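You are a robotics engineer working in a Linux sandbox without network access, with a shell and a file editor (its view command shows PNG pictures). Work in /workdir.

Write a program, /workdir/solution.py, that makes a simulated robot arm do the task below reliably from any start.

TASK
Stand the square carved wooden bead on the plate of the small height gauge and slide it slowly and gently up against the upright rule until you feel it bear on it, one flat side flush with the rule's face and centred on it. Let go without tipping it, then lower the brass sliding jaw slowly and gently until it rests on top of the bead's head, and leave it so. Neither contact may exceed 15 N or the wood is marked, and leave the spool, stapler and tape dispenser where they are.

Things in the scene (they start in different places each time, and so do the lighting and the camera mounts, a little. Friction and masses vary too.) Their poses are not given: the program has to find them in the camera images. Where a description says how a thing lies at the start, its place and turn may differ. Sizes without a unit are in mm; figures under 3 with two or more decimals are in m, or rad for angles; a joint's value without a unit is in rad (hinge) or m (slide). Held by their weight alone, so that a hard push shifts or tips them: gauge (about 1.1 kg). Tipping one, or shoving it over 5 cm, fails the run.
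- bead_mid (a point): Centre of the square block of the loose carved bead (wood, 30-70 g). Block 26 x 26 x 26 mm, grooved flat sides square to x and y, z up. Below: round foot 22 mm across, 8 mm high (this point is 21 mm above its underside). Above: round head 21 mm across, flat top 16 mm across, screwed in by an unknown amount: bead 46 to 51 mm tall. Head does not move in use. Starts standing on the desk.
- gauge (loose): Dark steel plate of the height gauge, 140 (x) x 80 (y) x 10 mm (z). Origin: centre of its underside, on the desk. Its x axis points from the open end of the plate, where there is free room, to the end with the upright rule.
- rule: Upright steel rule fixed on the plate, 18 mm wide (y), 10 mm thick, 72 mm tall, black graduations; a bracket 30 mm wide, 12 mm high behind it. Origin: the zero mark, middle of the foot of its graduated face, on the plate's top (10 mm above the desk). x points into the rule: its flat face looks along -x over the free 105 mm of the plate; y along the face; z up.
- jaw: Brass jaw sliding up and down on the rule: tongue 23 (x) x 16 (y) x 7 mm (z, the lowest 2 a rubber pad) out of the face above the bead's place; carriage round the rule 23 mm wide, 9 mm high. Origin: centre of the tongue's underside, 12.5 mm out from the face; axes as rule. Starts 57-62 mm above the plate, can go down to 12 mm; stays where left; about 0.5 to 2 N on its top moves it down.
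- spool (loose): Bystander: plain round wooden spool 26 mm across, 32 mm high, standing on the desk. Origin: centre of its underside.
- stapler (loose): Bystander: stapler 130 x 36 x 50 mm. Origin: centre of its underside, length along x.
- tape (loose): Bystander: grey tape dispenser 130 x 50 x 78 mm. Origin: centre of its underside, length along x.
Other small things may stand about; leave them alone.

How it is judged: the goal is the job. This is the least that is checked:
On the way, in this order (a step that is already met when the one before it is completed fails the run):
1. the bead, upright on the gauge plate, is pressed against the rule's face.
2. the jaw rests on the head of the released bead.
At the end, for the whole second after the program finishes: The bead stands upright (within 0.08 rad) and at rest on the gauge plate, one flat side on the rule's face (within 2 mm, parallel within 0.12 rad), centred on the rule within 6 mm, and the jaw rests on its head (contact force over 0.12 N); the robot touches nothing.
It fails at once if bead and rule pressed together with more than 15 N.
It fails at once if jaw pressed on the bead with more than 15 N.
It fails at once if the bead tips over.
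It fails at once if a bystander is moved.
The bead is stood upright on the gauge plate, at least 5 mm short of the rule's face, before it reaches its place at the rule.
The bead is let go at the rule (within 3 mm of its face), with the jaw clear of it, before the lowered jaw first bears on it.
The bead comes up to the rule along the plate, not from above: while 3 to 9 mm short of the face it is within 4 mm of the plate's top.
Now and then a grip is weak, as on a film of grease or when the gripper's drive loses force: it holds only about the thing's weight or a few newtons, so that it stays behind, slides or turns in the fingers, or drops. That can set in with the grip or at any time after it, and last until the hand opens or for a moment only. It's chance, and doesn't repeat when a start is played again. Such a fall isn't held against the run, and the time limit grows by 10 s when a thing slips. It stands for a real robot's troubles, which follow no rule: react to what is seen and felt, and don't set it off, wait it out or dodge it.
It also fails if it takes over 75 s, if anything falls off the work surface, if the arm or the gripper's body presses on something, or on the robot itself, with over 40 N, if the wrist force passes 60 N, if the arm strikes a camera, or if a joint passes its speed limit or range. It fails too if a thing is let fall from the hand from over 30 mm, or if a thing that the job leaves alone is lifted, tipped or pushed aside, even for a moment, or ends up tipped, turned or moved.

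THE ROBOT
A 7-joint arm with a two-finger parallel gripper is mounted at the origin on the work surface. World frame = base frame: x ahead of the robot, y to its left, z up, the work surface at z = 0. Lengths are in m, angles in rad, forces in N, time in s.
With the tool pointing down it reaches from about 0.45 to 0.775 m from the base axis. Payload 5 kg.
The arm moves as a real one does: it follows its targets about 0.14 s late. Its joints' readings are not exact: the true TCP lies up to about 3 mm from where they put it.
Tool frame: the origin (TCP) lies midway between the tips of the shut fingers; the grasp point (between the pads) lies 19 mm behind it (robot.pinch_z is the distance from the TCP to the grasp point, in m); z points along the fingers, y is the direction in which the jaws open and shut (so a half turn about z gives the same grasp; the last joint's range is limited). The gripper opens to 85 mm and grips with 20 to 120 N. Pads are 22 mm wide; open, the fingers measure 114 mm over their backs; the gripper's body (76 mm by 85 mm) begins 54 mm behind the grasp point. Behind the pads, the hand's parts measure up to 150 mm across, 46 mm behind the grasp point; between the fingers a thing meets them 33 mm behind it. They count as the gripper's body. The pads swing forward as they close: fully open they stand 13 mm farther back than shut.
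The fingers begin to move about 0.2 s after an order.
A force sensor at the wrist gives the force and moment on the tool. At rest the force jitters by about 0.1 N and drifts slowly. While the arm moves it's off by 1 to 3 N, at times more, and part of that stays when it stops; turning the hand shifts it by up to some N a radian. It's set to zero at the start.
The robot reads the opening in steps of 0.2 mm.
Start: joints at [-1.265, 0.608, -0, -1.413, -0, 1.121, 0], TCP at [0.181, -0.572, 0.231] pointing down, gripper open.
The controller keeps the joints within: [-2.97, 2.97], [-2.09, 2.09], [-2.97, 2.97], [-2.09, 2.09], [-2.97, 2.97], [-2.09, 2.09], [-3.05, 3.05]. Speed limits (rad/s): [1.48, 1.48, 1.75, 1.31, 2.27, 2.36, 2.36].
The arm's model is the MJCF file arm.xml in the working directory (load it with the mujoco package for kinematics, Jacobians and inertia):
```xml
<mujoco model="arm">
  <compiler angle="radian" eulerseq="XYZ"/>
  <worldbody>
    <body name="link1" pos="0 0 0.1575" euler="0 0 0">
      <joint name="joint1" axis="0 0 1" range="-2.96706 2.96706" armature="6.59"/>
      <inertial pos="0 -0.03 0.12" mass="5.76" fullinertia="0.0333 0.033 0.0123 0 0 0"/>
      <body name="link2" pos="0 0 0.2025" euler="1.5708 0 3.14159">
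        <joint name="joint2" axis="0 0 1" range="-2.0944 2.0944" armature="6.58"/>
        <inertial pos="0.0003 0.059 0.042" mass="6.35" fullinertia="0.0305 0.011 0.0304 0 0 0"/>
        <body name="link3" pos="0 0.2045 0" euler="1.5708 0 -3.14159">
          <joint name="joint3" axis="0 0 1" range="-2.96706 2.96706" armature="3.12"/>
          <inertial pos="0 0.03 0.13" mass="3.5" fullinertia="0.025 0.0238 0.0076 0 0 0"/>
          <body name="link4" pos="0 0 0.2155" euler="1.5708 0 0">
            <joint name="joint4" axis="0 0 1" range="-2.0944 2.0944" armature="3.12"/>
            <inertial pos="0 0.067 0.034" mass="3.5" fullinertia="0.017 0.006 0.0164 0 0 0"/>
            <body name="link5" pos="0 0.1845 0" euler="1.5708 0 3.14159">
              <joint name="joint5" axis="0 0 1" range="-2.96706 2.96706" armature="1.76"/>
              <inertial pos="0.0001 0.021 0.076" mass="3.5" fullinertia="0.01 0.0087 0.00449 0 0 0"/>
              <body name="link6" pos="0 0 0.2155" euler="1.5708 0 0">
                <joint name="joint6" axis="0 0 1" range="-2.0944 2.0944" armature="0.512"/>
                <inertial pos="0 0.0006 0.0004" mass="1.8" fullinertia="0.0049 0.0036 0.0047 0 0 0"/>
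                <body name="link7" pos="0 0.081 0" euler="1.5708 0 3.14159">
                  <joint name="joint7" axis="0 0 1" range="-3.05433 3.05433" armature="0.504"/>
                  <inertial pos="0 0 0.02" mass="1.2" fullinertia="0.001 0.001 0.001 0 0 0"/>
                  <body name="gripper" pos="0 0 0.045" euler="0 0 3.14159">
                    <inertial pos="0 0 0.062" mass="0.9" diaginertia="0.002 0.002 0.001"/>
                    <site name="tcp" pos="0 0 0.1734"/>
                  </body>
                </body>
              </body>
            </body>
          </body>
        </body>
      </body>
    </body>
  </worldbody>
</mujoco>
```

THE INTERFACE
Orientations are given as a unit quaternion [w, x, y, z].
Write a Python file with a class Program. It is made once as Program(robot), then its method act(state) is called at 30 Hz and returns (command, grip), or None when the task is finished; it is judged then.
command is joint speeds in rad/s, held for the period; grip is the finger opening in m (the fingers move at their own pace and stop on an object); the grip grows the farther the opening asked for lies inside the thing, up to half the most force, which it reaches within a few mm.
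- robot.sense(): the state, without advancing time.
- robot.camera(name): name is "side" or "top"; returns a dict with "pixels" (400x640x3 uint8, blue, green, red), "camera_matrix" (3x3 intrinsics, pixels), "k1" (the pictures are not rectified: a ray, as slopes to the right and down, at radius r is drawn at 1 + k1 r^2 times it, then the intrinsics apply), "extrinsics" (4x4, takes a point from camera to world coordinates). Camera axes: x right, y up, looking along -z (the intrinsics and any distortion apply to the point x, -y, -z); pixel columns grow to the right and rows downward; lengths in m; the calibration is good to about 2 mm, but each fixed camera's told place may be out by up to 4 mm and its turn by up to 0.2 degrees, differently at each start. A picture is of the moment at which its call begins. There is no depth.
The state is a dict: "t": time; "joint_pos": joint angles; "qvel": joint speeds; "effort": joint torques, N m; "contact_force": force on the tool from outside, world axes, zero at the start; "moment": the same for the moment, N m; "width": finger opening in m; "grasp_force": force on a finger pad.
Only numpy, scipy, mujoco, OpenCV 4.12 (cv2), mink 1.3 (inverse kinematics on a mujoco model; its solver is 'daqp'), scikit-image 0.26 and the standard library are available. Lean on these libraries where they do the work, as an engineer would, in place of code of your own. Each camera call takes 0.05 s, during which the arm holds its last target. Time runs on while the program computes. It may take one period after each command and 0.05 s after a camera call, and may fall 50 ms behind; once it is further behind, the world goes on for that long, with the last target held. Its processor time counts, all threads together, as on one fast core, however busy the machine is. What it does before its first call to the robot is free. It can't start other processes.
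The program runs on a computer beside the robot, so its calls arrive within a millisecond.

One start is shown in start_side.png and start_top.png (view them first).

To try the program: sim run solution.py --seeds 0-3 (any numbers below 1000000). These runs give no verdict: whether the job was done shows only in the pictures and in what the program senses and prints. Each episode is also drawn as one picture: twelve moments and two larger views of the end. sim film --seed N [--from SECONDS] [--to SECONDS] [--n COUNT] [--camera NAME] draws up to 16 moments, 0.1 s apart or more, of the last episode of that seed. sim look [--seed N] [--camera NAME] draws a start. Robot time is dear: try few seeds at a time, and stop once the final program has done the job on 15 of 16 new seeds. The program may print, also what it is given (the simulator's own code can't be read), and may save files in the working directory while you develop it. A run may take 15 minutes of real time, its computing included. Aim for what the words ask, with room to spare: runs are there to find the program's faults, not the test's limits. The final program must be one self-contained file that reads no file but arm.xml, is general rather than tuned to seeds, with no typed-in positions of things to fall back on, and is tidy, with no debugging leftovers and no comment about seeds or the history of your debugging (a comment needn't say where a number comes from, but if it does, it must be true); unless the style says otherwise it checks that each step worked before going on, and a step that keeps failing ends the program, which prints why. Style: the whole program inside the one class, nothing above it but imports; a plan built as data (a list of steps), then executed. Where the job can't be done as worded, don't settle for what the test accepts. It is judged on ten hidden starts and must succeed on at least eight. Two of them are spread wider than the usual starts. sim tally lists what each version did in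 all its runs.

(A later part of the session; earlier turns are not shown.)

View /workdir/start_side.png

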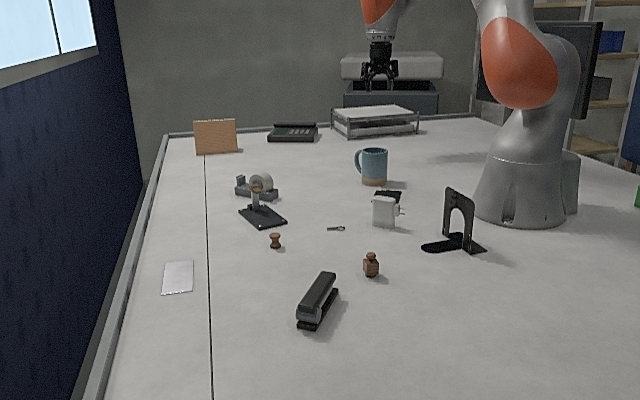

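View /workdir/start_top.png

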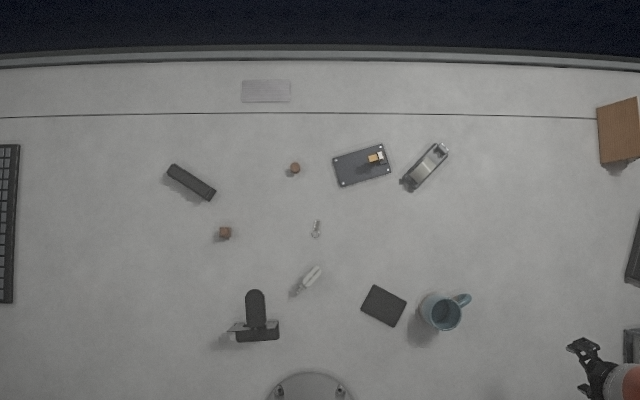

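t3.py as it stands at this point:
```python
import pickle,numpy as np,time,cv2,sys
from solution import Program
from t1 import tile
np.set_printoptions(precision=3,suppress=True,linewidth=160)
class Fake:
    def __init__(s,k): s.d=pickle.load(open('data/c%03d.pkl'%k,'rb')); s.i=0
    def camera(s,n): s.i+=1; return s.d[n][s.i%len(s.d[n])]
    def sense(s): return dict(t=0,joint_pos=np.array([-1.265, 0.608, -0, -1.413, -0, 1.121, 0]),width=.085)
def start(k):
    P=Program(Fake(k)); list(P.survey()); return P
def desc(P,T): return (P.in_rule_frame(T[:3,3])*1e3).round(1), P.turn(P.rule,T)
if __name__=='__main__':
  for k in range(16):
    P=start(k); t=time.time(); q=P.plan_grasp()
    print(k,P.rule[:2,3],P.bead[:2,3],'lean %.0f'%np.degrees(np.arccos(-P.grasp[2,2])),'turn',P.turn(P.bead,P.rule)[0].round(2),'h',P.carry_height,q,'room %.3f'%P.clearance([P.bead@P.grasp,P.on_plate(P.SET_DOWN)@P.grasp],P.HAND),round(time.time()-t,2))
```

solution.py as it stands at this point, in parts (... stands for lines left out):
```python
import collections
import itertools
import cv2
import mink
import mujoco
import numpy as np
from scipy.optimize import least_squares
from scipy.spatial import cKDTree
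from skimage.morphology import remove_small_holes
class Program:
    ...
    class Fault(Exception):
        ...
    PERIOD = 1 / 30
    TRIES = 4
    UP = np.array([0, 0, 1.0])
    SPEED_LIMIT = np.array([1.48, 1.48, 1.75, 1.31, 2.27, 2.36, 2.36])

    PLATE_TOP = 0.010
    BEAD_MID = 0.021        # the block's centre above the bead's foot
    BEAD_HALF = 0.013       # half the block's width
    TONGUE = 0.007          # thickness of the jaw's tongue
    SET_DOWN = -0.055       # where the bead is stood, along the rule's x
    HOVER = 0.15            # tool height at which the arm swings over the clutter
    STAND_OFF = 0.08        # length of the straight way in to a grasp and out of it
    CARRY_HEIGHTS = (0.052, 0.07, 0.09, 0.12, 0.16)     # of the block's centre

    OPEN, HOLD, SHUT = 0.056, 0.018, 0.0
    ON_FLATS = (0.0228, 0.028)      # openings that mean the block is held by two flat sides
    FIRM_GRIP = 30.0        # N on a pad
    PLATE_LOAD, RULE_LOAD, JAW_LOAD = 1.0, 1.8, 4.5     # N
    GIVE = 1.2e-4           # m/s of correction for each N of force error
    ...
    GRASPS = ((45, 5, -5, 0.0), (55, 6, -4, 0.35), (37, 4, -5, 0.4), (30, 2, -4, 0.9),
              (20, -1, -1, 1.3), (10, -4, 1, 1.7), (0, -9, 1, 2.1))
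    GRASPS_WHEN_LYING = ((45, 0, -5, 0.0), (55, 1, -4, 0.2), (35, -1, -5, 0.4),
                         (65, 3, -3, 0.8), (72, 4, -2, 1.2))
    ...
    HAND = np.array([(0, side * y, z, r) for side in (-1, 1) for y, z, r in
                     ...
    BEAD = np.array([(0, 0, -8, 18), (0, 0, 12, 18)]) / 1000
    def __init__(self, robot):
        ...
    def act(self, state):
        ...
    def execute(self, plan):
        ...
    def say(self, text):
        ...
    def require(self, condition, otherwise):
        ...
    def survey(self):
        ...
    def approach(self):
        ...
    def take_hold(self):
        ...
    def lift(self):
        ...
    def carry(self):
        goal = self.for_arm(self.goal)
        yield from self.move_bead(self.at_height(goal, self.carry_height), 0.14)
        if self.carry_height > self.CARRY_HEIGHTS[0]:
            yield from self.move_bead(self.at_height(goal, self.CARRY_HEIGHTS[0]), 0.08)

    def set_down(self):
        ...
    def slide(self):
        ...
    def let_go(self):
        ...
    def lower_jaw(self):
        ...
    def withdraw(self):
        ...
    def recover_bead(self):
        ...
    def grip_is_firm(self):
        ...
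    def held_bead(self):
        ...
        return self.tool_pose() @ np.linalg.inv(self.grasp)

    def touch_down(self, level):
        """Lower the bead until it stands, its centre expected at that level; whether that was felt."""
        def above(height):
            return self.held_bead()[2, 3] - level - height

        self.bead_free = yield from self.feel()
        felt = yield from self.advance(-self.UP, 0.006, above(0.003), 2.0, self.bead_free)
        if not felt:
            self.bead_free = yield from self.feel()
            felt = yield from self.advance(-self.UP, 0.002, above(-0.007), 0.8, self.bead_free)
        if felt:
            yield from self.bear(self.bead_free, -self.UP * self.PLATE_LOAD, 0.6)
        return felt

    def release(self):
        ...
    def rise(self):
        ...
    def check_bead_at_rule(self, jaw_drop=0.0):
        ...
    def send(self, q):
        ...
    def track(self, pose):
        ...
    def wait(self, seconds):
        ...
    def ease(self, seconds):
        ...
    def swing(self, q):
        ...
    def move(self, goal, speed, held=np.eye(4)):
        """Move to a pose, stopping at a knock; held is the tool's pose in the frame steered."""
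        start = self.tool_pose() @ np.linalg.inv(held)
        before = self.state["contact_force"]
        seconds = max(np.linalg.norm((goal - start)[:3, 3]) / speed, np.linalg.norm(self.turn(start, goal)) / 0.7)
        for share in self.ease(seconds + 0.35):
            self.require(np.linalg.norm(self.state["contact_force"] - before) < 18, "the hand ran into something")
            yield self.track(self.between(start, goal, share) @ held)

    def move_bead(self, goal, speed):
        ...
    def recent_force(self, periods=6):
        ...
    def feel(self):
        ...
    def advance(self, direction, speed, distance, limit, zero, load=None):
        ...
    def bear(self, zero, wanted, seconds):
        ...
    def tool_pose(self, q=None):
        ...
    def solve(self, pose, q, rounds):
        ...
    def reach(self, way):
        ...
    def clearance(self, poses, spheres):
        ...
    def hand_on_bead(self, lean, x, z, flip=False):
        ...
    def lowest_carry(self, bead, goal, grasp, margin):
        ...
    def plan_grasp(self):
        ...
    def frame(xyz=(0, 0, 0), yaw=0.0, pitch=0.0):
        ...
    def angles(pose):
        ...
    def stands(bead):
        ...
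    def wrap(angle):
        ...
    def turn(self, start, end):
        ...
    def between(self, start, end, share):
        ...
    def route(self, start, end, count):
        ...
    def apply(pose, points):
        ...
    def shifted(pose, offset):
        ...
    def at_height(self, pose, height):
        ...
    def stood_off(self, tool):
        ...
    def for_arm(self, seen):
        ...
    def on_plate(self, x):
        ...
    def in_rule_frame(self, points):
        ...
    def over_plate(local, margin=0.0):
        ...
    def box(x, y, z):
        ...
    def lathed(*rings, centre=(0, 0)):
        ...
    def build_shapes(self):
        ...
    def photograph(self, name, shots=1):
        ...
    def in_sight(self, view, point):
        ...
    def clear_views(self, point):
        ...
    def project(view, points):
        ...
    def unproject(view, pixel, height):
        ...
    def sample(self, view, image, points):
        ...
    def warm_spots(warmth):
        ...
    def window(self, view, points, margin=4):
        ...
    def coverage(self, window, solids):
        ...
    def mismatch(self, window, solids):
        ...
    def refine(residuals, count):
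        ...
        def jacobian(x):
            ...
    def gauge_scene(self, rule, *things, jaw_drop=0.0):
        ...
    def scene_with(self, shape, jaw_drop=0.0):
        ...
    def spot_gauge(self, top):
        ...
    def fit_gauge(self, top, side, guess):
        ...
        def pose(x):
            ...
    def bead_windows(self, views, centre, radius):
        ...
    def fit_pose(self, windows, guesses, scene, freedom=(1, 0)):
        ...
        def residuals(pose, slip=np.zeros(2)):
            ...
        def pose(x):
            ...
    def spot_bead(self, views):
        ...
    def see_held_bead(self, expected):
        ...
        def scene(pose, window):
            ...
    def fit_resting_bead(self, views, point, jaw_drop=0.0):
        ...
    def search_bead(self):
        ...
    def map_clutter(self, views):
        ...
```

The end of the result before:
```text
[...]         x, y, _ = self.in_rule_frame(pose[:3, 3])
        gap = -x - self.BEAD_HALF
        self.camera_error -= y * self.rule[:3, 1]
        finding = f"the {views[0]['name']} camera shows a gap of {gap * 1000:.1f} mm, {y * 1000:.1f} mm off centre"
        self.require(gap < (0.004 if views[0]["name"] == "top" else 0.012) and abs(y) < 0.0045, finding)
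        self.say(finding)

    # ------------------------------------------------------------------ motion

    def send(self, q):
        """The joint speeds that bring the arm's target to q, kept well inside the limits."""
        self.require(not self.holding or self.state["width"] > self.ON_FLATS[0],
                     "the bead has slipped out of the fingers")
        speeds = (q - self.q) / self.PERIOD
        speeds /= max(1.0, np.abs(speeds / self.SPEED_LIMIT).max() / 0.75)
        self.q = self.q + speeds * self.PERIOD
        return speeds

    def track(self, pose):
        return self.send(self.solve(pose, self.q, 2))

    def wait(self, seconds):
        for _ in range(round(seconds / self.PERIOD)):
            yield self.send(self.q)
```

```bash
cd /workdir; python3 - <<'E'
s=open('solution.py').read()
def R(a,b):
    global s
    assert a in s,a
    s=s.replace(a,b)
R('''        goal = self.for_arm(self.goal)
        yield from self.move_bead(self.at_height(goal, self.carry_height), 0.14)
        if self.carry_height > self.CARRY_HEIGHTS[0]:
            yield from self.move_bead(self.at_height(goal, self.CARRY_HEIGHTS[0]), 0.08)
''','''        yield from self.move_bead(self.at_height(self.for_arm(self.goal), self.carry_height), 0.14)
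''')
R('''        self.bead_free = yield from self.feel()
        felt = yield from self.advance(-self.UP, 0.006''','''        if self.held_bead()[2, 3] > self.CARRY_HEIGHTS[0] + 0.005:
            yield from self.move_bead(self.at_height(self.held_bead(), self.CARRY_HEIGHTS[0]), 0.08)
        self.bead_free = yield from self.feel()
        felt = yield from self.advance(-self.UP, 0.006''')
R("length of the straight way in","length of the way in")
open('solution.py','w').write(s)
E
cat > t9.py <<'E'
from t3 import *
from scipy.spatial import cKDTree
import collections
P=Program(Fake(0)); P.clutter=cKDTree([[5,5,5]]); rng=np.random.default_rng(int(sys.argv[1])); C=collections.Counter()
cams=[[{'pose':Fake(k).d[n][0]['extrinsics']} for n in ('top','side')] for k in range(16)]
class St(dict): pass
def run(g):
    m=0
    for v in g: m=max(m,np.abs(v/P.SPEED_LIMIT).max())
    return m
for i in range(70):
    w=1.2; V=cams[i%16]; P.q=P.home.copy(); P.state=dict(contact_force=np.zeros(3),width=.025,t=0)
    u=lambda a,b:(a+b)/2+w*(b-a)/2*rng.uniform(-1,1)
    r,az,yaw=u(.45,.7),u(-.48,-.06),u(-2.12,-1.02)
    P.rule=P.frame((r*np.cos(az),r*np.sin(az),.01),yaw)@P.frame((.035,0,0))
    rb,ab=u(.42,.68),u(.12,.7); P.bead=P.frame((rb*np.cos(ab),rb*np.sin(ab),.021),u(0,7))
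    try: run(P.approach())
    except P.Fault: C['none']+=1; continue
    e=[np.abs(P.held_bead()-P.bead).max()]
    run(P.move_bead(P.at_height(P.bead,.052),.1)); m=run(P.carry()); run(P.move_bead(P.goal,.1)); e.append(np.abs(P.held_bead()-P.goal).max())
    a=[P.in_sight(v,P.goal[:3,3]+[0,0,.015]) for v in V]
    F=P.on_plate(-.013); run(P.move_bead(F,.1)); e.append(np.abs(P.held_bead()-F).max()); run(P.release())
    b=[P.in_sight(v,F[:3,3]) for v in V]
    over=P.rule@P.frame((-.021,0,.075))@P.hand_on_bead(0,0,0,P.tool_pose()[:3,1]@P.rule[:3,1]<0)
    m2=run(P.move(P.shifted(over,.025*P.UP),.1)); run(P.move(over,.1)); E=np.abs(P.tool_pose()-over)
    run(P.move(P.at_height(over,.12),.1)); c=[P.in_sight(v,F[:3,3]) for v in V]
    C['held',any(a)]+=1; C['rule',any(b)]+=1; C['end',any(c)]+=1
    if max(e)>.005 or not any(a) or not any(b) or E.max()>.03 or max(m,m2)>.74: print(np.array([r,az,yaw]),round(np.degrees(np.arccos(-P.grasp[2,2]))),np.array(e),a,b,E[:3,3].max().round(4),E.max().round(3),round(m,2),round(m2,2))
print(C)
E
export OPENBLAS_NUM_THREADS=1; for i in 1 2 3; do python3 t9.py $i > o_$i & done; wait; cat o_1 o_2 o_3
```

```text
[ 0.58  -0.464 -1.407] 45 [0. 0. 0.] [np.True_, np.False_] [np.True_, np.True_] 0.0 0.0 0.21 0.75
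[ 0.437 -0.256 -1.624] 45 [0. 0. 0.] [np.True_, np.False_] [np.True_, np.True_] 0.0 0.0 0.25 0.75
[ 0.603 -0.391 -1.121] 45 [0. 0. 0.] [np.True_, np.False_] [np.True_, np.True_] 0.0 0.0 0.25 0.75
[ 0.469 -0.109 -1.328] 45 [0. 0. 0.] [np.True_, np.False_] [np.True_, np.True_] 0.0 0.0 0.75 0.75
[ 0.507 -0.518 -1.378] 55 [0. 0. 0.] [np.True_, np.False_] [np.True_, np.True_] 0.0 0.0 0.44 0.75
[ 0.49  -0.2   -1.167] 45 [0. 0. 0.] [np.True_, np.False_] [np.True_, np.True_] 0.0 0.0 0.64 0.75
[ 0.674 -0.49  -1.14 ] 45 [0. 0. 0.] [np.True_, np.False_] [np.True_, np.True_] 0.0 0.0 0.27 0.75
[ 0.458 -0.42  -1.855] 45 [0. 0. 0.] [np.True_, np.False_] [np.True_, np.True_] 0.0 0.0 0.35 0.75
[ 0.485 -0.024 -1.229] 45 [0. 0. 0.] [np.True_, np.False_] [np.True_, np.True_] 0.0 0.0 0.26 0.75
[ 0.725 -0.39  -1.109] 45 [0. 0. 0.] [np.True_, np.False_] [np.True_, np.True_] 0.0 0.0 0.24 0.75
[ 0.463 -0.41  -1.488] 45 [0. 0. 0.] [np.True_, np.False_] [np.True_, np.True_] 0.0 0.0 0.39 0.75
[ 0.448 -0.037 -1.517] 45 [0. 0. 0.] [np.True_, np.False_] [np.True_, np.True_] 0.0 0.0 0.75 0.74
[ 0.435 -0.428 -1.339] 0 [0.    0.006 0.   ] [np.False_, np.True_] [np.False_, np.True_] 0.0 0.0 0.25 0.02
[ 0.49  -0.313 -1.619] 45 [0. 0. 0.] [np.True_, np.False_] [np.True_, np.True_] 0.0 0.0 0.19 0.75
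[ 0.508 -0.245 -1.494] 45 [0. 0. 0.] [np.True_, np.False_] [np.True_, np.True_] 0.0 0.0 0.53 0.75
[ 0.445 -0.496 -1.951] 45 [0. 0. 0.] [np.True_, np.False_] [np.True_, np.True_] 0.0 0.0 0.25 0.75
[ 0.535 -0.493 -1.385] 45 [0. 0. 0.] [np.True_, np.False_] [np.True_, np.True_] 0.0 0.0 0.22 0.75
[ 0.507 -0.232 -1.167] 45 [0. 0. 0.] [np.True_, np.False_] [np.True_, np.True_] 0.0 0.0 0.38 0.75
[ 0.649 -0.458 -1.166] 45 [0. 0. 0.] [np.True_, np.False_] [np.True_, np.True_] 0.0 0.0 0.45 0.75
[ 0.484 -0.399 -1.578] 45 [0. 0. 0.] [np.True_, np.False_] [np.True_, np.True_] 0.0 0.0 0.23 0.75
[ 0.675 -0.496 -1.138] 45 [0. 0. 0.] [np.True_, np.False_] [np.True_, np.True_] 0.0 0.0 0.3 0.75
[ 0.473 -0.299 -1.65 ] 45 [0. 0. 0.] [np.True_, np.False_] [np.True_, np.True_] 0.0 0.0 0.29 0.75
[ 0.486 -0.344 -1.513] 45 [0. 0. 0.] [np.True_, np.False_] [np.True_, np.True_] 0.0 0.0 0.53 0.75
[ 0.619 -0.382 -1.291] 45 [0. 0. 0.] [np.True_, np.False_] [np.True_, np.True_] 0.0 0.0 0.32 0.75
[ 0.545 -0.345 -0.944] 30 [0.    0.002 0.   ] [np.False_, np.False_] [np.True_, np.True_] 0.0 0.0 0.27 0.75
Counter({('rule', True): 70, ('end', True): 70, ('held', True): 69, ('held', False): 1})
[ 0.481 -0.494 -1.867] 45 [0. 0. 0.] [np.True_, np.False_] [np.True_, np.True_] 0.0 0.0 0.23 0.75
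[ 0.486 -0.076 -1.333] 45 [0. 0. 0.] [np.True_, np.False_] [np.True_, np.True_] 0.0 0.0 0.16 0.75
[ 0.58  -0.223 -1.092] 45 [0. 0. 0.] [np.True_, np.False_] [np.True_, np.True_] 0.0 0.0 0.37 0.75
[ 0.477 -0.431 -1.433] 45 [0. 0. 0.] [np.True_, np.False_] [np.True_, np.True_] 0.0 0.0 0.22 0.75
[ 0.455 -0.295 -1.585] 45 [0. 0. 0.] [np.True_, np.False_] [np.True_, np.True_] 0.0 0.0 0.63 0.75
[ 0.609 -0.378 -1.029] 37 [0. 0. 0.] [np.True_, np.True_] [np.True_, np.True_] 0.0 0.0 0.16 0.75
[ 0.715 -0.5   -1.065] 45 [0. 0. 0.] [np.True_, np.False_] [np.True_, np.True_] 0.0 0.0 0.26 0.75
[ 0.487 -0.392 -1.615] 45 [0. 0. 0.] [np.True_, np.False_] [np.True_, np.True_] 0.0 0.0 0.7 0.75
[ 0.471 -0.325 -1.479] 45 [0. 0. 0.] [np.True_, np.False_] [np.True_, np.True_] 0.0 0.0 0.3 0.75
[ 0.646 -0.077 -2.082] 45 [0. 0. 0.] [np.True_, np.False_] [np.True_, np.True_] 0.0 0.0 0.75 0.72
[ 0.714 -0.515 -1.188] 45 [0. 0. 0.] [np.True_, np.False_] [np.True_, np.True_] 0.0 0.0 0.27 0.75
[ 0.51  -0.276 -1.053] 20 [0. 0. 0.] [np.False_, np.False_] [np.False_, np.True_] 0.0 0.0 0.33 0.64
[ 0.438 -0.208 -1.58 ] 45 [0. 0. 0.] [np.True_, np.False_] [np.True_, np.True_] 0.0 0.0 0.36 0.75
[ 0.443 -0.376 -1.803] 45 [0. 0. 0.] [np.True_, np.False_] [np.True_, np.True_] 0.0 0.0 0.32 0.75
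[ 0.539 -0.325 -1.268] 45 [0. 0. 0.] [np.True_, np.False_] [np.True_, np.True_] 0.0 0.0 0.21 0.75
[ 0.623 -0.409 -1.17 ] 45 [0. 0. 0.] [np.True_, np.False_] [np.True_, np.True_] 0.0 0.0 0.24 0.75
[ 0.441 -0.248 -1.336] 55 [0. 0. 0.] [np.True_, np.False_] [np.True_, np.False_] 0.0 0.0 0.22 0.75
[ 0.516 -0.338 -1.412] 45 [0. 0. 0.] [np.True_, np.False_] [np.True_, np.True_] 0.0 0.0 0.29 0.75
[ 0.687 -0.42  -1.168] 45 [0. 0. 0.] [np.True_, np.False_] [np.True_, np.True_] 0.0 0.0 0.23 0.75
[ 0.538 -0.024 -1.258] 45 [0. 0. 0.] [np.True_, np.False_] [np.True_, np.True_] 0.0 0.0 0.75 0.71
[ 0.582 -0.358 -0.91 ] 45 [0. 0. 0.] [np.True_, np.False_] [np.True_, np.True_] 0.0 0.0 0.58 0.75
Counter({('rule', True): 68, ('end', True): 68, ('held', True): 67, 'none': 2, ('held', False): 1})
[ 0.569 -0.441 -1.26 ] 45 [0. 0. 0.] [np.True_, np.False_] [np.True_, np.True_] 0.0 0.0 0.28 0.75
[ 0.554 -0.226 -1.256] 45 [0. 0. 0.] [np.True_, np.False_] [np.True_, np.True_] 0.0 0.0 0.64 0.75
[ 0.537 -0.476 -1.358] 45 [0. 0. 0.] [np.True_, np.False_] [np.True_, np.True_] 0.0 0.0 0.59 0.75
[ 0.514 -0.148 -1.277] 45 [0. 0. 0.] [np.True_, np.False_] [np.True_, np.True_] 0.0 0.0 0.21 0.75
[ 0.479 -0.146 -1.237] 45 [0. 0. 0.] [np.True_, np.False_] [np.True_, np.True_] 0.0 0.0 0.21 0.75
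[ 0.68  -0.437 -0.957] 37 [0. 0. 0.] [np.False_, np.False_] [np.True_, np.True_] 0.0 0.0 0.28 0.75
[ 0.661 -0.124 -2.159] 45 [0. 0. 0.] [np.True_, np.False_] [np.True_, np.True_] 0.0 0.0 0.56 0.75
[ 0.542 -0.33  -1.03 ] 37 [0. 0. 0.] [np.True_, np.False_] [np.True_, np.True_] 0.0 0.0 0.6 0.75
[ 0.569 -0.475 -1.508] 45 [0. 0. 0.] [np.True_, np.False_] [np.True_, np.True_] 0.0 0.0 0.2 0.75
[ 0.477 -0.135 -0.992] 10 [0. 0. 0.] [np.False_, np.False_] [np.False_, np.True_] 0.0 0.0 0.46 0.39
[ 0.571 -0.189 -1.279] 45 [0. 0. 0.] [np.True_, np.False_] [np.True_, np.True_] 0.0 0.0 0.2 0.74
[ 0.475 -0.211 -1.039] 10 [0. 0. 0.] [np.False_, np.False_] [np.False_, np.True_] 0.0 0.0 0.55 0.39
[ 0.605 -0.278 -1.147] 45 [0. 0. 0.] [np.True_, np.False_] [np.True_, np.True_] 0.0 0.0 0.22 0.75
[ 0.482 -0.269 -1.007] 10 [0. 0. 0.] [np.False_, np.False_] [np.False_, np.True_] 0.0 0.0 0.52 0.36
[ 0.54  -0.265 -1.135] 45 [0. 0. 0.] [np.True_, np.False_] [np.True_, np.True_] 0.0 0.0 0.75 0.75
[ 0.516 -0.392 -1.266] 45 [0. 0. 0.] [np.True_, np.False_] [np.True_, np.True_] 0.0 0.0 0.27 0.75
[ 0.514 -0.349 -1.17 ] 55 [0.    0.005 0.   ] [np.True_, np.False_] [np.True_, np.True_] 0.0 0.0 0.75 0.75
[ 0.487 -0.253 -1.036] 10 [0. 0. 0.] [np.False_, np.False_] [np.False_, np.True_] 0.0 0.0 0.31 0.38
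[ 0.536 -0.425 -1.085] 30 [0. 0. 0.] [np.False_, np.False_] [np.True_, np.True_] 0.0 0.0 0.26 0.75
[ 0.537 -0.388 -1.129] 55 [0.    0.004 0.   ] [np.True_, np.False_] [np.True_, np.True_] 0.0 0.0 0.27 0.75
Counter({('rule', True): 68, ('end', True): 68, ('held', True): 62, ('held', False): 6, 'none': 2})
```

```bash
cd /workdir; python3 - <<'E'
s=open('solution.py').read()
a='''        seconds = max(np.linalg.norm((goal - start)[:3, 3]) / speed, np.linalg.norm(self.turn(start, goal)) / 0.7)
        for share in self.ease(seconds + 0.35):
'''
assert a in s
s=s.replace(a,'''        joints = [self.q]
        for pose in self.route(start, goal, 7)[1:]:
            joints.append(self.solve(pose @ held, joints[-1], 3))
        flat_out = 6 * np.abs(np.diff(joints, axis=0) / self.SPEED_LIMIT).max()
        seconds = max(np.linalg.norm((goal - start)[:3, 3]) / speed,
                      np.linalg.norm(self.turn(start, goal)) / 0.7, 2.5 * flat_out)
        for share in self.ease(seconds + 0.35):
''')
open('solution.py','w').write(s)
E
export OPENBLAS_NUM_THREADS=1; python3 t9.py 1; sim run solution.py --seeds 100-107
```

```text
[ 0.435 -0.428 -1.339] 0 [0.    0.006 0.   ] [np.False_, np.True_] [np.False_, np.True_] 0.0 0.0 0.25 0.02
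[ 0.545 -0.345 -0.944] 30 [0.    0.002 0.   ] [np.False_, np.False_] [np.True_, np.True_] 0.0 0.0 0.27 0.43
Counter({('rule', True): 70, ('end', True): 70, ('held', True): 69, ('held', False): 1})
seed 100: ran (41.88 s, 1.57 s of it while the program computed)
  peaks (forces smoothed over 0.04 s; joint_speed as a share of its limit): {'wrist_N': 4.47, 'joint_speed': 0.68}
  printed:
     25.5 s  the bead bears on the rule with 1.3 N
     27.4 s  the top camera shows a gap of 1.9 mm, -1.4 mm off centre
     38.7 s  the jaw bears on the bead with 4.3 N, 51.6 mm above the plate
     40.3 s  the side camera shows a gap of 1.3 mm, -0.5 mm off centre
     40.3 s  done
seed 101: ran (46.35 s, 1.32 s of it while the program computed)
  peaks (forces smoothed over 0.04 s; joint_speed as a share of its limit): {'wrist_N': 4.85, 'joint_speed': 0.69}
  printed:
     27.1 s  the bead bears on the rule with 1.4 N
     29.0 s  the top camera shows a gap of -0.1 mm, 0.5 mm off centre
     43.1 s  the jaw bears on the bead with 4.5 N, 48.4 mm above the plate
     44.7 s  the side camera shows a gap of 2.7 mm, 2.1 mm off centre
     44.7 s  done
seed 102: ran (45.23 s, 1.43 s of it while the program computed)
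  peaks (forces smoothed over 0.04 s; joint_speed as a share of its limit): {'wrist_N': 4.79, 'joint_speed': 0.69}
  printed:
     25.0 s  the bead bears on the rule with 1.3 N
     26.9 s  the top camera shows a gap of 2.9 mm, 0.1 mm off centre
     42.0 s  the jaw bears on the bead with 4.4 N, 47.2 mm above the plate
     43.5 s  the side camera shows a gap of 5.9 mm, 0.0 mm off centre
     43.5 s  done
seed 103: stopped at 95.01 s: out of time (95.01 s, 5.92 s of it while the program computed)
  peaks (forces smoothed over 0.04 s; joint_speed as a share of its limit): {'wrist_N': 16.03, 'joint_speed': 0.68}
  printed:
      6.6 s  grip: the grip is weak
     25.4 s  set down: the bead has slid in the fingers
     50.4 s  the bead bears on the rule with 1.5 N
     52.2 s  let go: the side camera shows a gap of 7.7 mm, 8.6 mm off centre
     72.4 s  slide: the bead does not bear on the rule
seed 104: ran (49.37 s, 1.3 s of it while the program computed)
  peaks (forces smoothed over 0.04 s; joint_speed as a share of its limit): {'wrist_N': 4.57, 'joint_speed': 0.69}
  printed:
     29.3 s  the bead bears on the rule with 1.4 N
     31.2 s  the top camera shows a gap of 0.9 mm, -0.1 mm off centre
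     46.1 s  the jaw bears on the bead with 4.2 N, 48.1 mm above the plate
     47.7 s  the side camera shows a gap of 2.4 mm, -0.7 mm off centre
     47.7 s  done
seed 105: ran (40.29 s, 1.79 s of it while the program computed)
  peaks (forces smoothed over 0.04 s; joint_speed as a share of its limit): {'wrist_N': 5.14, 'joint_speed': 0.69}
  printed:
     21.8 s  the bead bears on the rule with 1.3 N
     23.6 s  the top camera shows a gap of 3.2 mm, -0.0 mm off centre
     37.0 s  the jaw bears on the bead with 4.4 N, 49.5 mm above the plate
     38.6 s  the side camera shows a gap of 2.1 mm, -0.9 mm off centre
     38.6 s  done
seed 106: ran (45.03 s, 1.47 s of it while the program computed)
  peaks (forces smoothed over 0.04 s; joint_speed as a share of its limit): {'wrist_N': 5.1, 'joint_speed': 0.69}
  printed:
     25.4 s  the bead bears on the rule with 1.2 N
     27.3 s  the top camera shows a gap of 2.5 mm, -0.3 mm off centre
     41.8 s  the jaw bears on the bead with 4.5 N, 47.9 mm above the plate
     43.3 s  the side camera shows a gap of 9.0 mm, 0.1 mm off centre
     43.3 s  done
seed 107: ran (48.42 s, 2.05 s of it while the program computed)
  peaks (forces smoothed over 0.04 s; joint_speed as a share of its limit): {'wrist_N': 4.75, 'joint_speed': 0.68}
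  printed:
     15.1 s  set down: the bead has slid in the fingers
     31.6 s  the bead bears on the rule with 1.4 N
     33.5 s  the top camera shows a gap of 0.0 mm, 0.5 mm off centre
     45.2 s  the jaw bears on the bead with 4.4 N, 51.4 mm above the plate
     46.8 s  the side camera shows a gap of 2.9 mm, 2.0 mm off centre
     46.8 s  done
seed 100 drawn, picture: /workdir/pics/film_43_100.png
seed 101 drawn, picture: /workdir/pics/film_43_101.png
seed 102 drawn, picture: /workdir/pics/film_43_102.png
seed 103 drawn, picture: /workdir/pics/film_43_103.png
seed 104 drawn, picture: /workdir/pics/film_43_104.png
seed 105 drawn, picture: /workdir/pics/film_43_105.png
seed 106 drawn, picture: /workdir/pics/film_43_106.png
seed 107 drawn, picture: /workdir/pics/film_43_107.png
8 run
```

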